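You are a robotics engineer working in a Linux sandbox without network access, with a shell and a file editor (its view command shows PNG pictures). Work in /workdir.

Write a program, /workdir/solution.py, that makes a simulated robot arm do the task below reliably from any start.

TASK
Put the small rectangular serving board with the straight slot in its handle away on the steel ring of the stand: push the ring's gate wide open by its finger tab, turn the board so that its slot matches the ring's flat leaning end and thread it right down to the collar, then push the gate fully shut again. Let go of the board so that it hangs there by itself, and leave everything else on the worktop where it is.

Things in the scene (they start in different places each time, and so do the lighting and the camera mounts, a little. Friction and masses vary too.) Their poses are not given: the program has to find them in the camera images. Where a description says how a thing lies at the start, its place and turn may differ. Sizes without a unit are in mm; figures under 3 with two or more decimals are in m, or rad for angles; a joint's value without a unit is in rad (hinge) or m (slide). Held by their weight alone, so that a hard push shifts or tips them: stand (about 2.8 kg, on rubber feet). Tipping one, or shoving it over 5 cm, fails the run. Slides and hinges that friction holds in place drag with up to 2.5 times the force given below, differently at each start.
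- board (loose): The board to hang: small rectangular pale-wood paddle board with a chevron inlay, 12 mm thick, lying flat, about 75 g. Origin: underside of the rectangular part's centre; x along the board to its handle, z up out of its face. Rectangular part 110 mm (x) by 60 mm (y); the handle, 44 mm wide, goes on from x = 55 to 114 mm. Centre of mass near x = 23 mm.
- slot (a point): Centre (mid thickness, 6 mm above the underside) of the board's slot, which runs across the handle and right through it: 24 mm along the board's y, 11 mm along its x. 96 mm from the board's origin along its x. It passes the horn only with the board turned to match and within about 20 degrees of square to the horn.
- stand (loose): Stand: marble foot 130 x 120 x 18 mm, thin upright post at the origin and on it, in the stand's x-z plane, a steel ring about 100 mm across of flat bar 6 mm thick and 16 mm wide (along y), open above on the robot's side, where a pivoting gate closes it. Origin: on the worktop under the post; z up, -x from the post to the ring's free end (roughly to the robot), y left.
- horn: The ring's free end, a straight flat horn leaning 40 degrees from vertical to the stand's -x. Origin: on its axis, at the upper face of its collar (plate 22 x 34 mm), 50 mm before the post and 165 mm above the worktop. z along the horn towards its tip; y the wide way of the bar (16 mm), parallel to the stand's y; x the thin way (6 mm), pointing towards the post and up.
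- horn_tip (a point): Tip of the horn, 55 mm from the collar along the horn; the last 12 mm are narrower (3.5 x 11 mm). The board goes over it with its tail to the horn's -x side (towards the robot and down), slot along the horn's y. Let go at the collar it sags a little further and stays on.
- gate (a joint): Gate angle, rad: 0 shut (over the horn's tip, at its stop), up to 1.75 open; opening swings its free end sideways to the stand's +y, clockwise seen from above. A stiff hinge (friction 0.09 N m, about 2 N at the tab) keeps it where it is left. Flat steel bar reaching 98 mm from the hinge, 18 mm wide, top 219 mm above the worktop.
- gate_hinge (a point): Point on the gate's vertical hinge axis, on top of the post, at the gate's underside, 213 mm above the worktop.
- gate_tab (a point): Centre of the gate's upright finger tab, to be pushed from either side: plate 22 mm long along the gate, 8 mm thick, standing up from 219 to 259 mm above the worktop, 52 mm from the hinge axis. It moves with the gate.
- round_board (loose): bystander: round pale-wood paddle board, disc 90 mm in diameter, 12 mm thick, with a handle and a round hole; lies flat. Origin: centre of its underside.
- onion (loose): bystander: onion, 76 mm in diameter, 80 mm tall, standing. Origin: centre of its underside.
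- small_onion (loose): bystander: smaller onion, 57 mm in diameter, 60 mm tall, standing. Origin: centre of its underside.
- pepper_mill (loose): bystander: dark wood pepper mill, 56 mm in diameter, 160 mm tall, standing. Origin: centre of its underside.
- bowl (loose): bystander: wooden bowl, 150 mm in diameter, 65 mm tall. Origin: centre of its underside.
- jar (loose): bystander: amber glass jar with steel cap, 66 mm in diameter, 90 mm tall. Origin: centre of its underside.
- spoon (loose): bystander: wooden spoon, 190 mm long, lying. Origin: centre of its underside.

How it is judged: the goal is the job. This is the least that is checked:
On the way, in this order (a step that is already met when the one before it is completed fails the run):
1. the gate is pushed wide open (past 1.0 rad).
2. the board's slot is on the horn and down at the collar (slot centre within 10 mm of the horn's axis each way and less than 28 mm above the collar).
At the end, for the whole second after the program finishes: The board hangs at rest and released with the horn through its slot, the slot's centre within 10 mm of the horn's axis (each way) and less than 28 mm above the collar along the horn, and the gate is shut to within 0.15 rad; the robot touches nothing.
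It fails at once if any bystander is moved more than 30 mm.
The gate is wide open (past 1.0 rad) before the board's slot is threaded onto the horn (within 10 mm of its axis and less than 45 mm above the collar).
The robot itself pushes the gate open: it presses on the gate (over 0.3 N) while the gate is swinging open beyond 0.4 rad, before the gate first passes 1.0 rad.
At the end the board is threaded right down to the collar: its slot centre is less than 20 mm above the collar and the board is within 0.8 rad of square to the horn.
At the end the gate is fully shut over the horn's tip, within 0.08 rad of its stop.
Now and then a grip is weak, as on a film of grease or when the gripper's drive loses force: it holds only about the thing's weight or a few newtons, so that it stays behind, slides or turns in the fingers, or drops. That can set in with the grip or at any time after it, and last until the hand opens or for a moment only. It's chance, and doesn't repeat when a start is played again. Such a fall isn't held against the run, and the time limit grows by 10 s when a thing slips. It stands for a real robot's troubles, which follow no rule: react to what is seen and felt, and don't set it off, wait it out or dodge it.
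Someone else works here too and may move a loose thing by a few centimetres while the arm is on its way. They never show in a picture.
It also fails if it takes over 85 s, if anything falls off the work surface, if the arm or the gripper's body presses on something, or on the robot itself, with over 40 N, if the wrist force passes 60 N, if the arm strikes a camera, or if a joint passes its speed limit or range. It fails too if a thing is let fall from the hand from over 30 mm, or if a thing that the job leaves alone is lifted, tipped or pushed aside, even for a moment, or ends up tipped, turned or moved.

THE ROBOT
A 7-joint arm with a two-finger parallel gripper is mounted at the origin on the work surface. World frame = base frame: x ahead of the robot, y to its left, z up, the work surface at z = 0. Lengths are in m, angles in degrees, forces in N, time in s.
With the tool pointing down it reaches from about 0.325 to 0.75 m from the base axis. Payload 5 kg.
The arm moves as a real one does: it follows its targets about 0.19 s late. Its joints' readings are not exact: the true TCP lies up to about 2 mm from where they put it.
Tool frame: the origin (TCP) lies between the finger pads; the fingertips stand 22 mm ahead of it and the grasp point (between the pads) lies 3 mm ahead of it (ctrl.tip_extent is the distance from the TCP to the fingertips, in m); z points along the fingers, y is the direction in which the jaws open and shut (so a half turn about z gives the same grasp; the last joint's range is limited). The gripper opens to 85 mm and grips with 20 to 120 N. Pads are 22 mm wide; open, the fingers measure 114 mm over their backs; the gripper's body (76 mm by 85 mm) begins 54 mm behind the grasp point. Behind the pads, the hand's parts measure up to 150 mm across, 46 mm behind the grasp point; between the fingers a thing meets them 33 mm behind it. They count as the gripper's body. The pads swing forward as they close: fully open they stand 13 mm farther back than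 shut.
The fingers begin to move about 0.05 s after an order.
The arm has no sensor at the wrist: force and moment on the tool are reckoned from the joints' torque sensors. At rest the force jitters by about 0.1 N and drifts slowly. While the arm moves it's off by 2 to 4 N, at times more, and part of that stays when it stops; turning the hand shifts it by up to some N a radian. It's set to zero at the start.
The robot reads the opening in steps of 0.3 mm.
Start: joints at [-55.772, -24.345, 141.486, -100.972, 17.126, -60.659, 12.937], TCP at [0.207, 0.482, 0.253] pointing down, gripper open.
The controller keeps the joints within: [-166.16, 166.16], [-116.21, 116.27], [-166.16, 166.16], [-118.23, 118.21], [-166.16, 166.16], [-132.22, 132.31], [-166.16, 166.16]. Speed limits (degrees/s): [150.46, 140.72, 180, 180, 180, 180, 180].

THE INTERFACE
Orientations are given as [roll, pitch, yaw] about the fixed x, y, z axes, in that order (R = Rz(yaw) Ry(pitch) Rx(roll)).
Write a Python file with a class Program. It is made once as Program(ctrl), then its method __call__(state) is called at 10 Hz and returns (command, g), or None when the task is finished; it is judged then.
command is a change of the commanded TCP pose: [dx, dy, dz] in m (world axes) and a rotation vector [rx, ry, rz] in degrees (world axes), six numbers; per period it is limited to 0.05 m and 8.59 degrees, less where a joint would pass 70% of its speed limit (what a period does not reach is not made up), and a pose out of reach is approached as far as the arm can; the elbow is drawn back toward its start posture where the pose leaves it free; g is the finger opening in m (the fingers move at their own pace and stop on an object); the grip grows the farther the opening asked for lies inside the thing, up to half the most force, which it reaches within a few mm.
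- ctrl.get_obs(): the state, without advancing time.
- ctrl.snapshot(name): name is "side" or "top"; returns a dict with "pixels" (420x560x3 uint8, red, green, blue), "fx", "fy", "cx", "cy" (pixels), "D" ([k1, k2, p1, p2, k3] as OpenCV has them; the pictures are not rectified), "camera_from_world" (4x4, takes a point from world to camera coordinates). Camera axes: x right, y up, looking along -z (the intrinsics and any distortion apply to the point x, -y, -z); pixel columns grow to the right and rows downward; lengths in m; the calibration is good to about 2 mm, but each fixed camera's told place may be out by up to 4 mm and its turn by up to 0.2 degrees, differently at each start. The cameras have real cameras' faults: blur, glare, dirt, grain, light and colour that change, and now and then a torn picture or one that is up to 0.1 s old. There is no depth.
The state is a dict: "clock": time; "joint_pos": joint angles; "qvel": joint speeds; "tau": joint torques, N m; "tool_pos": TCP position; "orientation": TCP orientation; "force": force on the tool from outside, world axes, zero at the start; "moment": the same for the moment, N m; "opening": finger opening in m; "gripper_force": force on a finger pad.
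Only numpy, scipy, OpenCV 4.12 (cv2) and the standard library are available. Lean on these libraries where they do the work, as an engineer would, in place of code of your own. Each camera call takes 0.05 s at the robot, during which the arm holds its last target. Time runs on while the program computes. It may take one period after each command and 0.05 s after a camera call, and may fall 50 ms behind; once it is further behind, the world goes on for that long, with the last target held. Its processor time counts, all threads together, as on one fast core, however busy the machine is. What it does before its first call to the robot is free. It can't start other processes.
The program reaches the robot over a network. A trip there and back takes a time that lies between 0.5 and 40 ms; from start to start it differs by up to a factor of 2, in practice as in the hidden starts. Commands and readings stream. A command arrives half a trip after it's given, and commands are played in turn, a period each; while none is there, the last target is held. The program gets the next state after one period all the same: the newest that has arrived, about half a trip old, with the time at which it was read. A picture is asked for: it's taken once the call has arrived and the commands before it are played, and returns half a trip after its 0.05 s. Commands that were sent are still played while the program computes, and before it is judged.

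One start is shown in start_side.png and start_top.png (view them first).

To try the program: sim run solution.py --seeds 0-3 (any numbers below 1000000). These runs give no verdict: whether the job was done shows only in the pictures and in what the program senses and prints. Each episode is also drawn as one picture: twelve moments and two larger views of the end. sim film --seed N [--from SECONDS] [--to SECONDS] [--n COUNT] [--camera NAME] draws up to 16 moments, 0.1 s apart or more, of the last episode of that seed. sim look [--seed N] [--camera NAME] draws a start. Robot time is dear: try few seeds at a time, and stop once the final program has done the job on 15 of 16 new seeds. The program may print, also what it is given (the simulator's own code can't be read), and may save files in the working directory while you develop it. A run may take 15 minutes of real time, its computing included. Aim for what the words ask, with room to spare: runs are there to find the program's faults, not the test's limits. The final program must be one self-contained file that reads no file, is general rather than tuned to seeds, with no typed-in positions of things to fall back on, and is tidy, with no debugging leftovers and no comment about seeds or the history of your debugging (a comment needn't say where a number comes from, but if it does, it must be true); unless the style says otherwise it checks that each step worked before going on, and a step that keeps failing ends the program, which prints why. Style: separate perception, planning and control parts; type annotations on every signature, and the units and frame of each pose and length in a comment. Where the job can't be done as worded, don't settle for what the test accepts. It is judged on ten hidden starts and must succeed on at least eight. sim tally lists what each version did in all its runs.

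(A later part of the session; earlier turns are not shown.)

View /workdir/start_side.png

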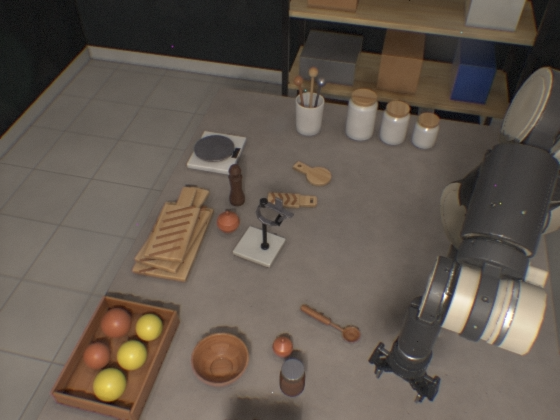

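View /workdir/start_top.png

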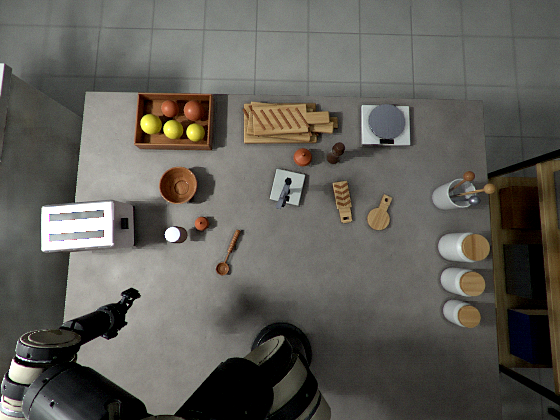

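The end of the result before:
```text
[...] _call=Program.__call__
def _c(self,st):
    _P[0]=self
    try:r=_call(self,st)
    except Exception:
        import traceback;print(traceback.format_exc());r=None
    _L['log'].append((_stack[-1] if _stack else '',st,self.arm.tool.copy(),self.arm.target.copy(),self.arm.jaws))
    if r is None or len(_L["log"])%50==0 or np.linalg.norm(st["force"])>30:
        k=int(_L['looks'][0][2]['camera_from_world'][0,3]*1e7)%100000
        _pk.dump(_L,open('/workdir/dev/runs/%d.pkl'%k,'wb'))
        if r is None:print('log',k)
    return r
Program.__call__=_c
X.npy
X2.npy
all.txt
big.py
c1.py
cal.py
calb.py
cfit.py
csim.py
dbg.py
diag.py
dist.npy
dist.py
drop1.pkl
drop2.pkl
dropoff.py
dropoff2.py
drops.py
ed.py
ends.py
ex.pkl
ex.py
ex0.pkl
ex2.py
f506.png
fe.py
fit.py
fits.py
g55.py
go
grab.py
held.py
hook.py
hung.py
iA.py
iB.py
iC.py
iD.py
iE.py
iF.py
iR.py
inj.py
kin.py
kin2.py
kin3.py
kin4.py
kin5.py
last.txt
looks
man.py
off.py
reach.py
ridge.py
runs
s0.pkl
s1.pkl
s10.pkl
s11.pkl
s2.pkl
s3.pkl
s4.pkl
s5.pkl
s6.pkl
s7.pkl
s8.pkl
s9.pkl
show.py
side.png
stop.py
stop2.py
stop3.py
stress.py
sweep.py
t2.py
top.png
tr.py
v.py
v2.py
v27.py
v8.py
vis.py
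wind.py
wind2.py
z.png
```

```bash
cd /workdir && sed -n 320,690p solution.py
```

```bash
cd /workdir && sed -n 690,1135p solution.py
```

```bash
cd /workdir && dev/go 601
```

```text

    def fit_colours(self, frame: Array) -> None:
        """Estimate the background, the faces' colours and robust pixel weights at this pose."""
        cover = self.coverage(frame)
        body = cover[..., 0] < 0.9
        outside = (~ndimage.binary_dilation(body) & self.visible).astype(np.float32)[..., None]
        known = np.dstack([self.image * outside, outside])
        spread = cv2.GaussianBlur(known, (0, 0), 1.5) + 1e-3 * cv2.GaussianBlur(known, (0, 0), 6)
        self.background = spread[..., :3] / (spread[..., 3:] + 1e-12)
        self.used = ndimage.binary_dilation(body, iterations=2) & self.visible
        if self.used.sum() < 30:
            self.used = ndimage.binary_dilation(body, iterations=2)
        cover = cv2.GaussianBlur(cover, (0, 0), self.view.blur)
        design = cover[self.used][:, 1:]
        seen = (self.image - cover[..., :1] * self.background)[self.used]
        mean = self.image[self.used].mean(0)
        weight = np.ones((len(seen), 1), np.float32)
        for _ in range(3):
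            weighted = (design * weight).T
            colours = np.linalg.solve(weighted @ design + 0.02 * np.eye(design.shape[1]),
                                      weighted @ seen + 0.02 * mean).clip(0, 270)
            misfit = np.linalg.norm(seen - design @ colours, axis=1, keepdims=True)
            weight = 1 / (1 + (misfit / max(3 * np.median(misfit), 10)) ** 2)
        self.root_weight = np.sqrt(weight)
        self.palette = np.zeros((len(colours) + 1, 4), np.float32)  # red, green, blue, share of background
        self.palette[0, 3], self.palette[1:, :3] = 1, colours

    def render(self, frame: Array) -> Array:
        drawn = cv2.GaussianBlur(self.coverage(frame) @ self.palette, (0, 0), self.view.blur)
        return drawn[..., :3] + drawn[..., 3:] * self.background

    def residual(self, frame: Array) -> Array:
        return ((self.render(frame) - self.image)[self.used] * self.root_weight).ravel()


def refine(view: View, mesh: Mesh, place: Callable[[Array], Array], steps: Sequence[float], hidden: Array) -> Array:
    """Parameters near zero at which the mesh at place(parameters) best explains the picture."""
    x = np.zeros(len(steps))
    patch = Patch(view, mesh, place(x), hidden)
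    for _ in range(10):
        slopes = np.column_stack([(patch.residual(place(x + d)) - patch.residual(place(x - d))) / 2
                                  for d in np.diag(steps)])
        change = np.linalg.lstsq(slopes, -patch.residual(place(x)), rcond=None)[0]
        x += np.clip(1.3 * change, -3, 3) * steps
        if np.abs(change).max() < 0.06:
            break
        patch.fit_colours(place(x))
    return x


def refine_on_worktop(view: View, mesh: Mesh, rough: Array, hidden: Array) -> Array:
    def place(x: Array) -> Array:
        return rough @ pose(x[0], x[1], yaw=x[2])
    return place(refine(view, mesh, place, (0.001, 0.001, 0.012), hidden))


class Obstacles:
    """Distance to the wooden and brown things that both cameras see (their visual hull)."""

    CELL = 0.01  # m
    HEIGHT = 0.3  # of the mapped space, m
    TALLEST = 0.165  # of the bystanders, m

    def __init__(self, top: View, side: View, board: Part, stand: Part, flat: Part | None) -> None:
        floor = plane_grid(REACH_CENTRE, REACH_SPAN, self.CELL, self.CELL)
        self.origin = floor[0, 0]  # world position of the first cell
        layers = floor + np.arange(0, self.HEIGHT, self.CELL)[:, None, None, None] * [0, 0, 1]
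        seen = []
        for view, behind_known_things in ((top, 0), (side, 1)):
            warm = np.where(view.silhouette(board, stand), behind_known_things, view.warmth()).astype(np.float32)
            seen.append(view.sample(cv2.GaussianBlur(warm, (0, 0), 1.0), layers.reshape(-1, *floor.shape[1:])) > 0.1)
        from_top, from_side = np.reshape(seen, (2, *layers.shape[:3]))
        full = ndimage.binary_closing(np.pad(from_top & from_side, 2, "edge"))[2:-2, 2:-2, 2:-2]
        full = np.logical_and.accumulate(full)
        full[int(self.TALLEST / self.CELL):] = False
        if flat is not None:  # the hull would stand a wedge on it
            full[1:] &= top.sample(top.silhouette(flat).astype(np.uint8), floor) == 0
        self.field = ndimage.distance_transform_edt(~full) * self.CELL  # m

    def distance(self, points: Array) -> Array:
        """Distance (m) of world points (..., 3) from the nearest bystander."""
        cells = np.moveaxis((points - self.origin)[..., ::-1], -1, 0) / self.CELL
        within = ndimage.map_coordinates(self.field, cells, order=1, mode="nearest")
        return np.hypot(within, np.maximum(points[..., 2] - self.HEIGHT, 0)) - self.CELL / 2


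class Perception:
    """Finds the stand and the board. Once the arm is at work only the side camera sees past it."""

    SURE_SCORE = 0.58  # correlation above which a thing counts as found
    FAINT_SCORE = 0.4  # the same for a thing that is half hidden or badly lit
    GRIP_SAG = 0.003  # how far a held board's slot usually sinks along its normal, m
    NEARBY = np.array([0.07, 0.07])  # how far a thing is sought from where it was, m along the world's x and y
    TEMPLATE_ORIGIN = 0.030  # middle of the board's templates, m along its x

    def __init__(self, ctrl: Any) -> None:
        self.ctrl = ctrl
        self.side_bias = np.zeros(3)  # correction of the side camera's place, m, world
        self.bystanders: dict[str, Array] = {}  # per camera, the pixels of other wooden things at the start
        self.board_fell = False  # out of sight or onto its face, so that its inlay cannot be relied on
        self.board, self.hand = board_mesh(), hand_mesh()
        self.board_templates = {}
        for yaw in np.radians(np.arange(-180, 180, 5)):
            body, slot, inlay = (template(group, pose(yaw=yaw) @ pose(-self.TEMPLATE_ORIGIN))
                                 for group in ([BOARD_OUTLINE], [SLOT_OUTLINE], CHEVRONS))
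            self.board_templates[yaw] = (body + 0.5 * (inlay - slot), detail(-inlay - slot))
        self.round_templates = {yaw: [template(ROUND_BOARD_OUTLINES, pose(yaw=yaw) @ pose(-self.TEMPLATE_ORIGIN))]
                                for yaw in np.radians(np.arange(-180, 180, 12))}

    def look(self, camera: str = "side") -> View:
        shots = [self.ctrl.snapshot(camera) for _ in range(3)]
        return View(camera, shots, *((0.8, self.side_bias) if camera == "side" else (0.55, np.zeros(3))))

    def survey(self, gate_angle: float) -> tuple[Array, Array, Obstacles]:
        """With the arm out of the way: the stand's and board's poses, and the bystanders."""
        self.side_bias = np.zeros(3)
        views = top, side = self.look("top"), self.look("side")
        stand = self.find_stand(side, gate_angle, None, [])
        if stand is None:
            raise TaskError("the stand is not to be seen")
        stand_part = stand_mesh(gate_angle), stand
        masked = [(view, view.silhouette(stand_part)) for view in views]
        rough = max((self.search_board(view, None, hidden)[0] for view, hidden in masked),
                    key=lambda guess: sum(self.search_board(view, guess, hidden)[1] for view, hidden in masked))
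        sightings = [self.find_board(view, rough, stand_part) for view in views]
        found = [board for board, score in sightings if score > self.FAINT_SCORE]
        if not found:
            raise TaskError("the board is not to be seen lying on the worktop")
        board, disagreement = found[0], (found[0] - found[-1])[:3, 3]
        if np.linalg.norm(disagreement) > 0.018:
            board, disagreement = max(sightings, key=lambda match: match[1])[0], np.zeros(3)
        for view in views:
            wood = (view.warmth() > 0.15) & ~ndimage.binary_dilation(view.silhouette((self.board, board)), iterations=4)
            self.bystanders.setdefault(view.name, ndimage.binary_dilation(wood))
        obstacles = Obstacles(top, side, (self.board, board), stand_part, self.find_round_board(views, board))
        self.side_bias = 0.6 * disagreement  # the top camera is the more accurate on the worktop
        return pose(*self.side_bias) @ stand, pose(*-0.4 * disagreement) @ board, obstacles

    def find_stand(self, view: View, gate_angle: float, near: Array | None,
                   occluders: list[Part]) -> Array | None:
        """The stand's pose, sought by its white foot and dark post."""
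        centre, span = (REACH_CENTRE, REACH_SPAN) if near is None else (near[:2, 3], self.NEARBY)
        yaws = np.radians(np.arange(-44, 45, 4)) if near is None else yaw_of(near) + np.radians(np.arange(-20, 21, 4))
        away = centre - view.eye[:2]
        post = template([rectangle(0, 95, 6), disc(15)], pose(yaw=np.arctan2(away[1], away[0])))
        templates = {yaw: [template([rectangle(-45, 85, 60)], pose(yaw=yaw)) * (1 - post) - post] for yaw in yaws}
        rough, score = search_plane(view, [view.brightness()], FOOT_HEIGHT, templates, centre, span)
        if score < self.FAINT_SCORE:
            return None
        return refine_on_worktop(view, stand_mesh(gate_angle), rough, view.silhouette(*occluders))

    def find_board(self, view: View, near: Array | None, stand: Part, *occluders: Part) -> tuple[Array, float]:
        """The pose of the board lying on the worktop or the stand's foot, and its score in the picture."""
        hidden = view.silhouette(stand, *occluders)
        rough, score = self.search_board(view, near, hidden)
        spine = transform(inv(stand[1]) @ rough, corners([(x, 0) for x in (-50, 23, 109)], 0))
        on_foot = np.all(np.abs(spine[:, :2] - FOOT_CENTRE) < FOOT_SPAN + 0.005, axis=1)
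        sight = view.eye - rough[:3, 3]
        rough = pose(*sight / sight[2] * FOOT_HEIGHT * max(on_foot[1], on_foot.any() / 2)) @ rough
        return refine_on_worktop(view, self.board, rough, hidden), score

    def search_board(self, view: View, near: Array | None, hidden: Array) -> tuple[Array, float]:
        """The rough pose at which the worktop looks most like the board, and the score there."""
        centre, span, templates = REACH_CENTRE, REACH_SPAN, self.board_templates
        if near is not None:
            centre, span = (near @ pose(self.TEMPLATE_ORIGIN))[:2, 3], self.NEARBY
            templates = {yaw: t for yaw, t in templates.items() if abs(wrap(yaw - yaw_of(near))) < 0.8}
        mixes = [(0.5, 0.5)]  # of its shape and its inlay
        if self.board_fell:
            hidden, mixes = hidden | self.bystanders[view.name], [*mixes, (0.75, 0)]
        channels = [self.woodiness(view, hidden), np.clip(detail(view.brightness()), -0.2, 0.2) * ~hidden]
        rough, score = search_plane(view, channels, BOARD_THICKNESS, templates, centre, span, mixes)
        return rough @ pose(-self.TEMPLATE_ORIGIN), score

    def find_round_board(self, views: Sequence[View], board: Array) -> Part | None:
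        """The one bystander that the hand may pass closely over."""
        for view in views:
            wood = np.clip(view.warmth(), 0, 0.4) * ~view.silhouette((self.board, board))
            rough, score = search_plane(view, [wood], BOARD_THICKNESS, self.round_templates, REACH_CENTRE, REACH_SPAN)
            if score > 0.85:
                return round_board_mesh(), rough @ pose(-self.TEMPLATE_ORIGIN)
        return None

    @staticmethod
    def woodiness(view: View, hidden: Array) -> Array:
        """Warmth, with hidden pixels filled in from their surroundings."""
        warm = (np.clip(view.warmth(), 0, 0.8) * ~hidden).astype(np.float32)
        seen = cv2.GaussianBlur((~hidden).astype(np.float32), (0, 0), 3)
        return np.where(hidden, cv2.GaussianBlur(warm, (0, 0), 3) / (seen + 0.05), warm)

    def find_raised_board(self, view: View, pivot: Array, board: Array, pitches: Array,
                          hand: Part, reach: int, least_score: float) -> tuple[Array, float] | None:
        """How a board off the worktop differs from pose `board`, if it can turn about `pivot`'s y.

        Returns its shift square to the line of sight (m, world) and its pitch about the pivot,
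        or None if nothing within `reach` pixels matches it with `least_score`.
        """
        hidden = view.silhouette(hand)
        in_pivot = inv(pivot) @ board
        sight = transform(board, SLOT[:3, 3]) - view.eye
        across = np.linalg.svd(sight[None])[2][1:]  # two unit vectors square to the line of sight
        to_pixels = (view.project(view.eye + sight + 0.01 * across) - view.project(view.eye + sight)).T / 0.01
        warm = np.clip(view.warmth(), 0, 0.8).astype(np.float32)
        shades = np.array([0.0] + [{"inlay": 1.5, "slot": 0.5}.get(n, 1.0) for n in self.board.names[1:]], np.float32)
        unlikely = 0.1 * np.sum((np.indices((2 * reach + 1,) * 2) / reach - 1) ** 2, axis=0)  # of each shift
        matches = []
        for pitch in pitches:
            frame = pivot @ pose(pitch=pitch) @ in_pivot
            patch = Patch(view, self.board, frame, hidden)
            pattern = cv2.GaussianBlur(patch.coverage(frame) @ shades, (0, 0), view.blur)
            # Where other wood lies behind it, warmth does not tell whether the board is there.
            telling = ndimage.binary_dilation(pattern > 0.5, iterations=5) & patch.visible
            telling &= ~self.bystanders[view.name][patch.window]
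            scores = cv2.matchTemplate(np.pad(pattern, reach), warm[patch.window], cv2.TM_CCOEFF_NORMED,
                                       mask=telling.astype(np.float32))
            _, score, _, offset = cv2.minMaxLoc(np.nan_to_num(scores, posinf=0, neginf=0) - unlikely)
            score *= min(1, 5 * patch.visible[pattern > 0.5].mean())  # a sliver beside the hand would match anything
            matches.append((score, *np.linalg.solve(to_pixels, np.subtract(reach, offset)), pitch))
        score, *rough = max(matches)
        if score < least_score:
            return None

        def place(x: Array) -> Array:
            return pose(*(rough + x)[:2] @ across) @ pivot @ pose(pitch=rough[2] + x[2]) @ in_pivot
        found = rough + refine(view, self.board, place, (0.001, 0.001, 0.015), hidden)
        return found[:2] @ across, float(found[2])

    def measure_grip(self, view: View, board: Array, pivot: Array, hand: Part) -> tuple[Array | None, float]:
        """For a held board that the arm's readings put at `board`: its slot's displacement and its droop.

        The displacement (m, world) is None if the board has slipped too far for threading.
        """
        droops = np.radians(np.arange(-30, 130, 6))
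        seen = self.find_raised_board(view, pivot, board, droops, hand, 7, self.FAINT_SCORE)
        if seen is None:
            return None, np.pi / 2
        shift, droop = seen
        slot = (board @ SLOT)[:3, 3]
        moved = shift + transform(pivot @ pose(pitch=droop) @ inv(pivot), slot) - slot
        # One camera gives no depth: take the likeliest mix of the arm's and the camera's
        # errors (world axes) and of the board's slide, twist and droop in the fingers (its own).
        lever = np.linalg.norm(slot - pivot[:3, 3])
        in_hand = board[:3, :3] * [0.003, 0.035 * lever, (0.02 + max(abs(droop) - 0.06, 0)) * lever]
        precision = inv(np.diag([0.003, 0.003, 0.0012]) ** 2 + in_hand @ in_hand.T)
        sight = slot - view.eye
        moved -= sight * (sight @ precision @ (moved + self.GRIP_SAG * board[:3, 2])) / (sight @ precision @ sight)
        return (moved if abs(droop) < 0.14 and np.linalg.norm(moved) < 0.022 else None), droop

    def find_hung_board(self, view: View, stand: Array, hand: Part) -> float | None:
        """Height (m) above the collar at which the board hangs on the horn; None if it does not."""
        board = on_horn(stand, HORN_LENGTH / 3, 0)
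        sags = np.radians(np.arange(-45, 1, 5))
        seen = self.find_raised_board(view, board @ SLOT, board, sags, hand, 12, self.SURE_SCORE)
        if seen is None:
            return None
        horn = stand @ HORN
        directions = np.column_stack([horn[:3, 1], horn[:3, 2], board[:3, 3] - view.eye])
        sideways, rise, _ = np.linalg.solve(directions, seen[0])
        height = HORN_LENGTH / 3 + rise
        return height if abs(sideways) < 0.012 and -0.008 < height < HORN_LENGTH else None


# ----------------------------------------------------------------------------- planning

# The arm's chain, fitted to its joint and TCP readings: the offset before each joint
# (m) and that joint's axis, in the frame of the joint before; then the offset to the TCP.
LINKS = np.array([[0, 0, 0.3626], [0, 0, 0], [0, 0.1105, 0.4212], [0, 0, 0],
                  [0, -0.0956, 0.3402], [0, 0, 0], [0, -0.0692, 0]])
AXES = np.array([[0, 0, 1], [0, 1, 0], [0, 0, 1], [0, -1, 0], [0, 0, 1], [0, -1, 0], [0, 0, 1.0]])
WRIST_TO_TCP = 0.351  # m along the tool's z
POSTURE = np.radians([-55.772, -24.345, 141.486, -100.972, 17.126, -60.659, 12.937])  # the controller's
POSTURE_PULL = np.array([0, 1, 1, 1, 1, 1, 0])  # joints that it draws back to that posture
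FIRST_JOINT_STOP = np.radians(-166)  # rad
EASY_LOW = np.radians([-172, -100, 90, -116, -120, -122, -148])  # joint ranges in which it tracks freely
EASY_HIGH = np.radians([166, 100, 170, -30, 120, -15, 160])


def forward(q: Array) -> tuple[Array, Array, Array]:
    """For joint angles (n, 7): TCP poses, Jacobians and the joints' world positions (n, 7, 3)."""
    turn, point = np.tile(np.eye(3), (len(q), 1, 1)), np.zeros((len(q), 3))
    points, axes = [], []
    for link, axis, angle in zip(LINKS, AXES, q.T):
        point = point + turn @ link
        points.append(point)
        axes.append(turn @ axis)
        turn = turn @ Rotation.from_rotvec(np.outer(angle, axis)).as_matrix()
    points, axes = np.stack(points, 1), np.stack(axes, 1)
    tool = np.tile(np.eye(4), (len(q), 1, 1))
    tool[:, :3, :3], tool[:, :3, 3] = turn * [-1, -1, 1], point + WRIST_TO_TCP * turn[:, :, 2]
    jacobian = np.concatenate([np.cross(axes, tool[:, None, :3, 3] - points), axes], 2).swapaxes(1, 2)
    return tool, jacobian, points


def settled_joints(tools: Array) -> Array:
    """Joint angles (n, 7) at which the arm would settle for TCP poses (n, 4, 4), limits aside."""
    wrist = tools[:, :3, 3] - WRIST_TO_TCP * tools[:, :3, 2]
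    bearing = np.arctan2(wrist[:, 1], wrist[:, 0])
    q = np.tile(np.radians([-128.0, -38, 148, -90, 24, -60, 10]), (len(tools), 1))
    q[:, 0] += bearing
    q[:, 6] += wrap(bearing - np.arctan2(tools[:, 1, 0], tools[:, 0, 0]))
    for _ in range(14):
        actual, jacobian, _ = forward(q)
        error = pose_error(tools, actual)
        pull = 0.6 * POSTURE_PULL * (POSTURE - q)
        transposed = jacobian.swapaxes(1, 2)
        change = pull + (transposed @ np.linalg.solve(jacobian @ transposed + 1e-4 * np.eye(6),
                                                      error[..., None] - jacobian @ pull[..., None]))[..., 0]
        q += change / np.maximum(1, np.abs(change).max(1, keepdims=True) / 0.4)
    q[:, 6] = wrap(q[:, 6])
    q[np.linalg.norm(error[:, :3], axis=1) > 0.005, 3] = 0  # out of reach counts as stretched out
    return q


def strain(q: Array) -> Array:
    """How far (rad, weighted) the worst joint of each posture (n, 7) lies outside its easy range.

    Past the first joint's stop the elbow swings down to make up the turn. That does less the
    straighter the arm is, and it uses up some of the last joint's range.
    """
    past_stop = np.maximum(FIRST_JOINT_STOP - q[:, 0], 0)
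    swing = past_stop / np.clip(-q[:, 3] / (np.pi / 2), 0.1, 1)
    q = q + np.outer(past_stop - swing, np.eye(7)[0]) - np.outer(3 * swing, np.eye(7)[6])
    weights = [1, 1, 1, 3, 1, 1, 1]  # nothing makes up reliably for the elbow's own stop
    return np.maximum((weights * np.maximum(EASY_LOW - q, q - EASY_HIGH)).max(-1), 0)


def hand_down(place: Array) -> Array:
    """TCP pose at `place`, pointing down but leaning just enough to keep the wrist where the arm moves freely."""
    x, y = place[:2, 3]
    radius, bearing = np.clip(np.hypot(x, y), 0.50, 0.68), max(np.arctan2(y, x), -0.5)  # of the wrist: m, rad
    axis = np.array([y - radius * np.sin(bearing), radius * np.cos(bearing) - x, 0]) / WRIST_TO_TCP
    sine = np.linalg.norm(axis) + 1e-9
    tool = place @ POINT_DOWN
    tool[:3, :3] = Rotation.from_rotvec(np.arcsin(min(sine, 0.5)) * axis / sine).as_matrix() @ tool[:3, :3]
    return tool


GATE_GAP = 0.040  # jaw opening while the fingers straddle the tab, m
GATE_WIDE = 1.48  # angle to which the gate is opened, rad


def gate_hand(stand: Array, angle: float, push: int, rise: float = 0) -> Array:
    """TCP pose astride the tab of a gate at `angle`, `rise` (m) above the working height.

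    push = 1 lays the opening finger on the tab's outer edge, -1 the shutting one, 0 centres the tab.
    """
    height = GATE_TOP + 0.009 + TIP_AHEAD_ON_TAB + rise
    edge = stand @ pose(yaw=-angle) @ pose(-TAB_RADIUS, -push * TAB_HALF_THICKNESS, height)
    return hand_down(edge @ pose(yaw=-0.12 * push) @ pose(0.002, push * GATE_GAP / 2))


@dataclass(frozen=True)
class Grip:
    """A grasp across the board's width."""

    along: float  # fingertips' place along the board's x, m
    lean: float  # hand's tilt from the board's normal towards its handle, rad
    flipped: bool = False  # hand turned half about its own axis

    def pivot(self) -> Array:
        """Middle of the fingertips, in the board frame; their lowest corner just clears the worktop."""
        return pose(self.along, 0, 0.0025 + PAD_HALF_WIDTH * abs(np.sin(self.lean)))

    def tool(self) -> Array:
        """TCP pose in the board frame."""
        return (self.pivot() @ pose(pitch=self.lean) @ pose(z=TIP_AHEAD_ON_BOARD, yaw=np.pi * self.flipped)
                @ POINT_DOWN)


# The more the hand leans, the nearer the tail it must hold for its body to miss the horn's tip.
HANGING_GRIPS = [Grip(along, np.radians(lean))
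```

```text
HANGING_GRIPS = [Grip(along, np.radians(lean))
                 for along, lean in ((0.010, 30), (-0.008, 40), (-0.034, 50), (-0.049, 55))]
TURNING_GRIPS = [Grip(BOARD_CENTRE + shift, np.radians(lean), flipped) for shift in (0, 0.02, -0.03, -0.055)
                 for lean in (0, 15, -15, 30, -30) for flipped in (False, True)]
ENTRY_HEIGHT = HORN_LENGTH + 0.005  # board's underside above the collar before threading, m along the horn
APPROACH_HEIGHT = ENTRY_HEIGHT + 0.02  # the same where it comes onto the horn's axis
SHOW_LIFT = 0.06  # how far straight above its entry pose the board is shown to the camera, m
SHOW_HEADROOM = 0.03  # from how much higher it comes down to there, m
HOVER_HEIGHT = 0.12  # TCP height at which the side camera sees under the hand, m above the worktop
FETCH_GAP = 0.012  # between the board and the fingertips that come down behind it, m
CARRY_LIFTS = (0.04, 0.12, 0.28)  # heights above the worktop at which the board may be turned, m


class HangPlan:
    """How to thread the board in a given grip without folding the elbow to its stop.

    On a stand near the base the board goes on a little out of square, within the slot's play,
    which carries the wrist outwards.
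    """

    HEIGHTS = (0, HORN_SHOULDER, ENTRY_HEIGHT, APPROACH_HEIGHT)  # m above the collar
    SKEW_WEIGHTS = (1, 0.45)  # of tilt and roll; the slot has more play for roll
    ATTITUDES = np.radians([(tilt, roll) for tilt in range(17) for roll in range(-15, 16, 3)])

    def __init__(self, stand: Array, grip: Grip) -> None:
        self.stand, self.grip = stand, grip
        turns = np.array([pose(roll=roll, pitch=tilt) for tilt, roll in self.ATTITUDES]) @ inv(SLOT)
        skew = np.linalg.norm(self.ATTITUDES * self.SKEW_WEIGHTS, axis=1)
        self.attitudes = np.array([
            self.ATTITUDES[np.argmin(skew + 20 * self.overfold(on_horn(stand, height, 0) @ SLOT @ turns))]
            for height in self.HEIGHTS])

    def overfold(self, boards: Array) -> Array:
        """How far (rad) the elbow is folded past its easy range for board poses (n, 4, 4)."""
        return np.maximum(EASY_LOW[3] - settled_joints(boards @ self.grip.tool())[:, 3], 0)

    def attitude(self, height: float) -> Array:
        """The board's tilt and roll (rad) at `height` (m) above the collar."""
        return np.array([np.interp(height, self.HEIGHTS, angles) for angles in self.attitudes.T])

    def hand(self, height: float, offset: Sequence[float] = (0, 0)) -> Array:
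        """TCP pose that holds the board at `height`, with the slot `offset` along the horn's x and y (m)."""
        return on_horn(self.stand, height, *self.attitude(height), offset) @ self.grip.tool()

    def showing(self) -> Array:
        """TCP pose above the horn in which the side camera measures the board.

        It has no roll, which would bring the wrist between the camera and the handle.
        """
        tilt = np.linalg.norm(self.attitude(ENTRY_HEIGHT) * self.SKEW_WEIGHTS)
        boards = np.array([pose(z=SHOW_LIFT) @ on_horn(self.stand, ENTRY_HEIGHT, tilt, 0, (shift, 0))
                           for shift in np.arange(0, 0.1, 0.01)])
        return boards[np.argmin(self.overfold(pose(z=SHOW_HEADROOM) @ boards))] @ self.grip.tool()


def choose_grip(stand: Array) -> Grip:
    """The least leaning grip in which the board goes onto the horn nearly square."""
    boards = np.array([on_horn(stand, ENTRY_HEIGHT, 0.05, roll) for roll in (-0.1, 0, 0.1)])
    return next((grip for grip in HANGING_GRIPS if settled_joints(boards @ grip.tool())[:, 3].max() > EASY_LOW[3]),
                HANGING_GRIPS[-1])


def swung(frames: Array, bearings: Array) -> Array:
    """Poses (n, 4, 4) turned about the base's axis by each of the bearings in turn."""
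    return np.concatenate([pose(yaw=bearing) @ frames for bearing in bearings])


class PickPlanner:
    """Chooses how to take the board from the worktop, and where to lay it first if need be."""

    # Spheres (x, y, z, radius; m) that enclose the hand in the tool frame and the board in its own.
    HAND = np.array([(0, s * y, z, r) for s in (-1, 1) for y, z, r in
                     ((0.043, 0.004, 0.012), (0.047, -0.018, 0.016), (0.052, -0.048, 0.024))]
                    + [(0, 0, -z, 0.044) for z in (0.09, 0.13, 0.17, 0.21)]
                    + [(0, 0, -0.26, 0.055), (0, 0, -WRIST_TO_TCP, 0.085)])
    BOARD = np.array([(x, 0, 0.01, 0.036) for x in (-0.03, 0, 0.03, 0.06, 0.09)])
    FOREARM_RADII = np.array([0.08, 0.065, 0.065, 0.075, 0.095])  # from the wrist to the elbow, m
    # Boxes (lowest and highest corner; m, stand frame) round the foot, the post, the ring and the open gate.
    STAND = [((-0.045, -0.06, 0), (0.085, 0.06, 0.018)), ((-0.01, -0.01, 0), (0.01, 0.01, 0.14)),
             ((-0.09, -0.02, 0.135), (0.025, 0.02, 0.23)), ((-0.02, 0, 0.21), (0.01, 0.1, 0.26))]
    AMPLE = 0.035  # clearance beyond which more is of no use, m

    def __init__(self, obstacles: Obstacles, stand: Array) -> None:
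        self.obstacles, self.stand = obstacles, stand

    def stand_gap(self, points: Array, upwards: bool = False) -> Array:
        """Distance (m) of world points from the stand; with `upwards`, also on their way straight up."""
        local = transform(inv(self.stand), points)
        return np.min([np.linalg.norm(local - np.clip(local, np.multiply(low, (1, 1, not upwards)), high), axis=-1)
                       for low, high in self.STAND], 0)

    def gap(self, points: Array, radii: Array, upwards: bool = False) -> Array:
        """Least gap (m) between each set of spheres, with world centres (n, m, 3), and anything else."""
        return (np.minimum(self.obstacles.distance(points), self.stand_gap(points, upwards)) - radii).min(1)

    def clearance(self, frames: Array, spheres: Array, upwards: bool = False) -> Array:
        """The same for spheres that are fixed in a frame, at each of its poses (n, 4, 4)."""
        centres = spheres[:, :3] @ frames[:, :3, :3].swapaxes(1, 2) + frames[:, None, :3, 3]
        return self.gap(centres, spheres[:, 3], upwards)

    def rate(self, tools: Array, bearings: Array = np.zeros(1), upwards: bool = True) -> tuple[Array, Array, Array]:
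        """Strain (rad), clearance (m) and last joint's angle at TCP poses (n, 4, 4) swung round the base.

        The results run through the poses for each of `bearings` in turn.
        """
        q = (settled_joints(tools) + np.outer(bearings, np.eye(7)[0])[:, None]).reshape(-1, 7)
        _, jacobian, joints = forward(q)
        forearm = joints[:, None, 4] - np.linspace(0, LINKS[4, 2], 5)[:, None] * jacobian[:, None, 3:, 4]
        hand_gap = self.clearance(swung(tools, bearings), self.HAND, upwards)
        return strain(q), np.minimum(hand_gap, self.gap(forearm, self.FOREARM_RADII)), q[:, 6]

    def hover(self, board: Array) -> Array:
        """TCP pose over the board, or else beside it, to which the hand can come straight down."""
        flip = np.pi * (abs(path_coordinates(board @ POINT_DOWN)[5]) > 2.4)
        over = board @ pose(BOARD_CENTRE, 0, HOVER_HEIGHT, yaw=flip)
        shifts = [(0, 0), *np.vstack([disc(radius) for radius in (30, 60, 90)]) / 1000]  # m, world
        tools = np.array([hand_down(pose(*shift) @ over) for shift in shifts])
        return tools[np.argmax(np.minimum(self.clearance(tools, self.HAND, True), 0.015))]

    def can_take(self, board: Array, grip: Grip, staged: bool) -> bool:
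        """Whether the grasp is easy and roomy; a place chosen for it need only allow it."""
        (effort,), (gap,), _ = self.rate((board @ grip.tool())[None])
        if self.stand_gap(transform(board, self.BOARD[:, :3]), True).min() < self.BOARD[0, 3]:
            return False
        return bool(effort < 0.12 and gap > 0 if staged else effort < 0.02 and gap > 0.02)

    def fetch(self, board: Array) -> tuple[Array, Array] | None:
        """How to draw in a board that lies too far round to the right for a grasp; None if there is no call or room.

        Returns the TCP pose with both fingertips just behind its far edge, and the board's move (m, world).
        """
        efforts = self.rate(np.array([board @ grip.tool() for grip in TURNING_GRIPS]))[0]
        if np.arctan2(board[1, 3], board[0, 3]) > -0.45 or efforts.min() < 0.06:
            return None
        across = board @ pose(BOARD_CENTRE, yaw=np.copysign(np.pi / 2, board[1, 1]))  # its x points to the left
        behind = -(BOARD_WIDTH / 2 + PAD_HALF_WIDTH + FETCH_GAP)
        tools = np.array([across @ Grip(behind, np.radians(lean), flipped).tool()
                          for lean in (15, 20, 25) for flipped in (False, True)])
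        effort, gap, _ = self.rate(tools)
        best = np.argmin(effort + (gap < 0))
        moves = np.outer(np.arange(0.02, 0.065, 0.01), across[:3, 0])
        free = self.clearance(np.array([pose(*move) @ board for move in moves]), self.BOARD) > 0.005
        if effort[best] > 0.06 or gap[best] < 0 or not free[0]:
            return None
        return tools[best], moves[np.logical_and.accumulate(free)][-1]

    def turning_grips(self, board: Array) -> list[Grip]:
        """Grasps near the centre of mass that are about as good as the best one."""
        tools = np.array([board @ grip.tool() for grip in TURNING_GRIPS])
        effort, gap, _ = self.rate(tools, upwards=False)
        lifted_gap = self.clearance(pose(z=CARRY_LIFTS[0]) @ tools, self.HAND)
        cost = (10 * effort + 50 * np.maximum(effort - 0.08, 0)
                + 200 * np.maximum(0.008 - np.minimum(gap, lifted_gap), 0)
                + [abs(g.lean) + 25 * abs(g.along - BOARD_CENTRE) for g in TURNING_GRIPS])
        cost[(effort > 0.2) | (gap < -0.008)] = np.inf
        if np.isinf(cost.min()):
            raise TaskError("the board lies out of reach, or too close to other things for the hand to get at it")
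        return [TURNING_GRIPS[i] for i in np.argsort(cost)[:6] if cost[i] < cost.min() + 0.3]

    def staging(self, board: Array, held: Sequence[Grip], wanted: Grip) -> list[tuple[Array, Grip]]:
        """Where to lay the board, now at `board`, and in which of `held`, so that `wanted` can take it; best first."""
        bearings = np.radians(np.arange(-36, 31, 3))
        ahead = np.array([pose(radius, yaw=turn) @ pose(-BOARD_CENTRE) for radius in np.arange(0.39, 0.59, 0.03)
                          for turn in np.radians(np.arange(-108, 109, 12))])
        spots = swung(ahead, bearings)
        take_effort, take_gap, take_joint = self.rate(ahead @ wanted.tool(), bearings)
        board_gap = self.clearance(spots, self.BOARD, True)
        travel = np.linalg.norm(spots[:, :2, 3] - board[:2, 3], axis=1)
        options = []
        for grip in held:
            place_effort, place_gap, place_joint = self.rate(ahead @ grip.tool(), bearings)
            effort, room = take_effort + place_effort, np.minimum.reduce([board_gap, take_gap, place_gap])
            turning = np.abs(place_joint - self.rate((board @ grip.tool())[None])[2]) + np.abs(place_joint - take_joint)
            cost = 100 * effort - 200 * np.minimum(room, self.AMPLE) + 4 * travel + 0.7 * turning + abs(grip.lean)
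            options += [(cost[i], room[i], effort[i], spots[i], grip) for i in np.argsort(cost)[:25]]
        options.sort(key=lambda option: option[0])
        return [(spot, grip) for _, room, effort, spot, grip in options if room > 0.005 and effort < 0.1]

    def transfer(self, board: Array, wanted: Grip) -> tuple[Array, Grip, float]:
        """The place, grip and lowest carrying height (m) with which to make the board ready for `wanted`.

        If the grips that reach it cannot do that, it is first made ready for an upright one.
        """
        held = self.turning_grips(board)
        for next_grip in (wanted, Grip(BOARD_CENTRE, 0)):
            options = self.staging(board, held, next_grip)[:30]
            for lift in CARRY_LIFTS:
                for spot, grip in options:
                    if self.way_is_clear(board, spot, grip, lift):
                        return spot, grip, lift
        raise TaskError("the board cannot be carried to a free place from which to take it for hanging")

    def way_is_clear(self, start: Array, end: Array, grip: Grip, lift: float) -> bool:
        """Whether the arm can take the board up by `lift` (m) and across to pose `end`, touching nothing."""
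        rising = [pose(z=z) @ start @ grip.tool() for z in np.linspace(CARRY_LIFTS[0], lift, 6)]
        across = np.linspace(path_coordinates(rising[-1]), path_coordinates(pose(z=lift) @ end @ grip.tool()), 14)
        tools = np.array(rising + [path_pose(c) for c in across])
        hand_gap = self.clearance(tools, self.HAND)
        board_gap = self.clearance(tools @ inv(grip.tool()), self.BOARD * [1, 1, 1, 0.6]) + 0.01  # it is flat
        if any(gap.min() < min(0, gap[0] - 0.003) for gap in (hand_gap, board_gap)):
            return False
        effort = strain(settled_joints(tools))
        return bool(effort.max() < max(effort[0], effort[-1]) + 0.03)


def path_coordinates(tool: Array) -> Array:
    """A TCP pose as radius, bearing and height, the hand's tilt (2) and its twist from the bearing.

    Straight lines in these go round the base and never through the last joint's stop.
    """
    x, y, z = tool[:3, 3]
    bearing = np.arctan2(y, x)
    upright = (pose(yaw=-bearing) @ tool @ POINT_DOWN)[:3, :3]
    tilt = Rotation.align_vectors(upright[:, 2], [0, 0, 1])[0]
    return np.array([np.hypot(x, y), bearing, z, *tilt.as_rotvec()[:2], yaw_of(tilt.as_matrix().T @ upright)])


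def path_pose(c: Array) -> Array:
    """Inverse of path_coordinates."""
    tilted = pose(c[0], 0, c[2])
    tilted[:3, :3] = Rotation.from_rotvec([c[3], c[4], 0]).as_matrix()
    return pose(yaw=c[1]) @ tilted @ pose(yaw=c[5]) @ POINT_DOWN


def trajectory(waypoints: Sequence[Array], speeds: Sequence[float]) -> list[Array]:
    """TCP poses, one per period, past the waypoints with rounded corners; `speeds` in m/s per leg."""
    turn_rate, ramp = np.radians(7.5), 4  # per period; periods
    nodes = np.array([path_coordinates(w) for w in waypoints])
    legs = np.diff(nodes, axis=0)
    length = np.linalg.norm([legs[:, 0], legs[:, 1] * nodes[1:, 0], legs[:, 2]], axis=0)
    angle = np.linalg.norm(np.column_stack([legs[:, 3:5], legs[:, 1] + legs[:, 5]]), axis=1)
    times = np.cumsum([0, *np.maximum.reduce([10 * length / speeds, angle / turn_rate, np.ones(len(legs))])])
    ticks = np.arange(2 - ramp, np.ceil(times[-1]) + ramp)
    path = np.column_stack([np.interp(ticks, times, column) for column in nodes.T])
    return [path_pose(c) for c in np.lib.stride_tricks.sliding_window_view(path, ramp, axis=0).mean(-1)]


# ------------------------------------------------------------------------------ control

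class Arm:
    """Motion and sensing; its generator methods yield one command per period."""

    FAST, CARRY, NEAR, SLOW = 0.42, 0.30, 0.12, 0.04  # m/s
    EXACT, ROUGH = 0.0016, 0.004  # how near a target counts as reached, m

    def __init__(self, state: dict) -> None:
        self.sense(state)
        self.target = self.tool.copy()  # commanded TCP pose, m, world
        self.jaws = float(state["opening"])  # commanded opening, m
        self.carrying = False

    def sense(self, state: dict) -> None:
        self.state = state
        self.tool = pose(*state["tool_pos"])  # measured TCP pose, m, world
        self.tool[:3, :3] = Rotation.from_euler("xyz", state["orientation"], degrees=True).as_matrix()

    def holds_board(self) -> bool:
        return abs(self.state["opening"] - BOARD_WIDTH) < 0.006

    def grips_firmly(self) -> bool:
        return self.state["gripper_force"] > 30  # N

    def step(self, target: Array) -> Steps:
        """One period towards a nearby TCP pose."""
        change = pose_error(target, self.target)
        self.target = target
        yield np.concatenate([change[:3], np.degrees(change[3:])])
        if self.carrying and not self.holds_board():
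            self.carrying = False
            raise BoardLost

    def wait(self, periods: int) -> Steps:
        for _ in range(periods):
            yield from self.step(self.target)

    def settle(self, within: float = EXACT) -> Steps:
        """Wait for the arm to come `within` (m) of its target, and five times as many rad; returns whether it did."""
        close = 0
        for _ in range(10):
            yield from self.wait(1)
            error = pose_error(self.target, self.tool)
            close = close + 1 if max(np.linalg.norm(error[:3]), np.linalg.norm(error[3:]) / 5) < within else 0
            if close == 2:
                break
        return close > 0

    def move(self, *legs: tuple[Array, float], within: float | None = EXACT) -> Steps:
        """Go through (TCP pose, speed) legs and end `within` (m) of the last; None does not wait for that.

        What the controller has dropped on the way, at a joint's speed limit, is made up at the end.
        """
        for _ in range(3):
            for target in trajectory([self.target, *(leg[0] for leg in legs)], [leg[1] for leg in legs]):
                yield from self.step(target)
            if within is None or (yield from self.settle(within)):
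                return
            self.target, legs = self.tool.copy(), [(legs[-1][0], self.SLOW)]
        raise TaskError("the arm cannot reach a pose that it needs")

    def mean_force(self, periods: int = 3) -> Steps:
        """Force on the resting tool, N, world axes."""
        readings = []
        for _ in range(periods):
            yield from self.wait(1)
            readings.append(self.state["force"])
        return np.mean(readings, axis=0)


class Threading:
    """Takes the held board from above the horn's tip down to the collar.

    The grip gives way like a soft spring along the horn, so a snag is hardly felt in that
    direction. Sideways it is stiff, so the slot is centred by touching its walls.
    """

    CONTACT = 2.8  # force that stands out of the estimate's noise, N
    JAM = 7.0  # N; the stand begins to move at about 10
    CAUGHT = 5.0  # pull along the horn that a free board does not give, N
    FEELING_HEIGHT = HORN_SHOULDER + 0.002  # above the collar, with the narrow tip well inside the slot, m
    SQUARE_PLAY = np.array([0.0075, 0.013])  # of the tip in the slot along the horn's x and y, m
    FEELING_STEP = (0.0007, 0.001)  # m per period
    USUAL_OFFSET = (0.0027, 0.0012)  # where touch finds the slot's middle on average, m along the horn's x and y

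    def __init__(self, arm: Arm, plan: HangPlan) -> None:
        """The plan is for the stand as the arm's readings and the planned grip would put it."""
        self.arm, self.plan, self.horn = arm, plan, plan.stand @ HORN
        self.offset = np.array(self.USUAL_OFFSET)  # of the slot along the horn's x and y, m
        self.play = self.SQUARE_PLAY - BOARD_THICKNESS * np.abs(np.sin(plan.attitude(self.FEELING_HEIGHT)))
        self.rest = np.zeros(3)  # force reading out of contact, N, world axes

    def hand(self, height: float) -> Array:
        """TCP pose that holds the board `height` (m) above the collar."""
        return self.plan.hand(height, self.offset)

    def force(self) -> Array:
        """Force on the board along the horn's axes, N."""
        return (self.arm.state["force"] - self.rest) @ self.horn[:3, :3]

    def slot(self) -> Array:
        """The slot's centre in the horn frame, from the arm's readings."""
        return (inv(self.horn) @ self.arm.tool @ inv(self.plan.grip.tool()) @ SLOT)[:3, 3]

    def run(self) -> Steps:
        """Returns whether the board is on the horn; if not, it is above the tip again."""
        arm = self.arm
        yield from arm.move((self.hand(APPROACH_HEIGHT), arm.NEAR * 0.6), (self.hand(ENTRY_HEIGHT + 0.003), arm.SLOW))
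        self.rest = yield from arm.mean_force()
        for _ in range(2):
            yield from arm.move((self.hand(self.FEELING_HEIGHT), arm.SLOW * 0.6), within=None)
            yield from arm.wait(2)
            if not arm.grips_firmly():
                break
            found_x = yield from self.centre(0)
            found_y = yield from self.centre(1)
            if not found_x and found_y:
                found_x = yield from self.centre(0)
            # A grip that weakens with the tip in the slot feels no walls, but lets the board follow the horn.
            if not (found_x and found_y) and arm.grips_firmly():
                break
            if (yield from self.slide_down()):
                return True
        return not (yield from self.draw_off())

    def centre(self, axis: int) -> Steps:
        """Touch the slot's two walls along one of the horn's axes and go to their middle, if both are there."""
        arm, play, start = self.arm, self.play[axis], self.offset[axis]
        walls = []
        for sign in (1, -1):
            push = 0.0
            while push < self.CONTACT and sign * (self.offset[axis] - start) < play + 0.006 and arm.grips_firmly():
                self.offset[axis] += sign * self.FEELING_STEP[axis]
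                yield from arm.step(self.hand(self.FEELING_HEIGHT))
                push = -sign * self.force()[axis]
            if push >= self.CONTACT:
                walls.append(self.slot()[axis])
            self.offset[axis] = walls[0] - play / 2 if len(walls) == 1 else np.mean(walls) if walls else start
            yield from arm.step(self.hand(self.FEELING_HEIGHT))
            yield from arm.wait(2)
        return len(walls) == 2 and 0.2 * play < walls[0] - walls[1] < play + 0.006

    def slide_down(self) -> Steps:
        """Follow the horn, yielding sideways, until the board presses lightly on the collar."""
        force = np.zeros(3)
        heights = np.concatenate([np.arange(self.FEELING_HEIGHT, 0.036, -0.0015), np.arange(0.035, -0.004, -0.0025)])
        for height in [*heights, *[heights[-1]] * 3]:
            yield from self.arm.step(self.hand(height))
            force = (force + self.force()) / 2
            if np.linalg.norm(force) > self.JAM:
                return self.slot()[2] < SLOT[2, 3] + 0.006
            self.offset += np.clip(0.0002 * (force[:2] - np.clip(force[:2], -1.8, 1.8)), -0.0004, 0.0004)
        return True

    def draw_off(self) -> Steps:
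        """Back up the horn; returns False if the board has sunk in the fingers and is caught on it."""
        for height in np.arange(self.slot()[2] - SLOT[2, 3], APPROACH_HEIGHT + 0.02, 0.002):
            yield from self.arm.step(self.hand(height))
            if self.force()[2] < -self.CAUGHT:
                yield from self.arm.move((self.hand(height - 0.012), self.arm.SLOW), within=None)
                return False
        return True


class Job:
    """The task, step by step; each step checks its result."""

    APPROACH_JAWS = 0.080  # openings, m
    LIGHT_JAWS = 0.0593
    FIRM_JAWS = 0.050
    TRAVEL_HEIGHT = 0.32  # TCP height at which the fingers clear everything, m above the worktop
    ATTEMPTS = 4

    def __init__(self, arm: Arm, eyes: Perception) -> None:
        self.arm, self.eyes = arm, eyes
        self.gate_angle = 0.0  # rad
        self.out_of_the_way = arm.tool.copy()  # TCP pose from which both cameras see everything
        self.stand, self.board, self.obstacles = eyes.survey(self.gate_angle)  # poses: m, world

    def run(self) -> Steps:
        yield from self.open_gate()
        for _ in range(self.ATTEMPTS):
            try:
                grip = choose_grip(self.stand)
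                yield from self.take_board(grip)
                if not (yield from self.hang_board(grip)):
                    continue
            except BoardLost:
                print("The board slipped out of the fingers.")
            if (yield from self.check_board()):
                break
        else:
            raise TaskError("the board would not stay in the fingers until it was on the horn")
        yield from self.shut_gate()

    # Looking

    def hand_part(self) -> Part:
        return self.eyes.hand, self.arm.tool

    def stand_part(self) -> Part:
        return stand_mesh(self.gate_angle), self.stand

    def update_stand(self, view: View, *occluders: Part) -> float:
        """Find the stand again; returns how far (m) its horn has moved. If hidden, it is where it was last seen."""
        found = self.eyes.find_stand(view, self.gate_angle, self.stand, [self.hand_part(), *occluders])
        if found is None:
            print("The stand is hidden in this picture.")
```

```text
seed 601: ran (73.83 s, 5.42 s of it while the program computed)
  peaks (forces smoothed over 0.04 s; joint_speed as a share of its limit): {'wrist_N': 26.78, 'joint_speed': 0.49}
      4.3       find_stand [638.4 -27.8   9.4]
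      5.6   8.6 swing_gate 1.9023832026869059 [-131  -49  133  -72   35  -74   84]
     11.3       find_board [ 587.5 -212.5  142.4] 0.51
      9.4  11.3 hover_over_board  [-159  -45  156  -89   22  -51   28]
     11.3       transfer [ 415.5 -195.2    0. ] Grip(along=0.043, lean=np.float64(0.0), flipped=True) 0.04
     11.3  14.8 grasp True [-159  -53  160  -94   26  -38   25]
     17.9  18.2 ease_grip  [-147  -60  134 -109   67  -43  127]
     22.4       find_board [ 404.9 -196.4    2. ] 0.73
     19.3  22.4 hover_over_board  [-160  -31  164 -113   15  -41   -4]
     22.4  26.5 grasp True [-162  -69  161  -76   20  -80   -9]
    The board slipped out of the fingers.
     27.9       find_board [ 402.9 -203.7    5.4] 0.74
     27.0  27.9 check_board False [-160  -57  155  -77   18  -90  -10]
     29.4       find_board [ 402.9 -203.8    5.5] 0.73
     27.9  29.4 hover_over_board  [-156  -33  156 -112   23  -44  -20]
     29.4       transfer [ 434.6 -141.2  -18. ] Grip(along=0.043, lean=np.float64(0.0), flipped=False) 0.04
     29.4  33.0 grasp True [-158  -45  162 -114   32  -25  -26]
     34.6  34.9 ease_grip  [-149  -48  153 -111   41  -31   -6]
     37.0       find_board [ 433.8 -143.5  -18.8] 0.78
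     36.0  37.0 hover_over_board  [-142  -39  143 -112   35  -44   -2]
     37.0  41.2 grasp True [-164  -73  155  -67   35  -87    2]
     44.0       find_stand [638.3 -27.5   9.5]
     44.0       find_raised_board [-1.3 -1.4  1.3] 3.0
     44.0       measure_grip [ 1.6  0.1 -2.3]
    plan 40 [[0.0, 0.0], [0.0, 0.0], [1.0, 3.0], [1.0, 6.0]]
     50.0       centre 0 True [1.3 1.2]
     51.9       centre 1 True [ 1.3 -0.6]
     44.0  54.5 THREAD True [ 1.3 -0.5] peak 8.1 [-134  -36  150 -111   26  -41   -9]
     57.3       find_stand [638.2 -27.3   9.4]
     57.3       find_raised_board [18.6 -3.2  6.5] -22.6
     57.3       find_hung_board None
     57.3       find_board [ 563.9 -310.6  154.4] 0.45
     60.2       find_stand [638.1 -27.6   9.1]
     60.2       find_board [565.3 -48.4   3.9] 0.61
     60.2       find_board [ 530.3 -103.4  -24.8] 0.37
     57.3  60.2 survey_again  [-64 -17 153 -93   8 -72  22]
     55.0  60.2 check_board False [-64 -17 153 -93   8 -72  22]
     64.8       find_board [ 528.8 -103.7  -22.2] 0.39
     67.7       find_stand [638.2 -27.8   9.8]
     67.7       find_board [566.6 -47.9   5.7] 0.6
     67.7       find_board [ 529.2 -101.   -26.7] 0.37
     64.8  67.7 survey_again  [-61 -16 150 -94   9 -71  21]
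     72.2       find_board [527.6 -99.3 -25.4] 0.38
     60.2  72.2 hover_over_board  [-138  -37  148 -108   28  -43  -11]
    Stopped: the board lies out of reach, or too close to other things for the hand to get at it.
    log 60712
1 run
```

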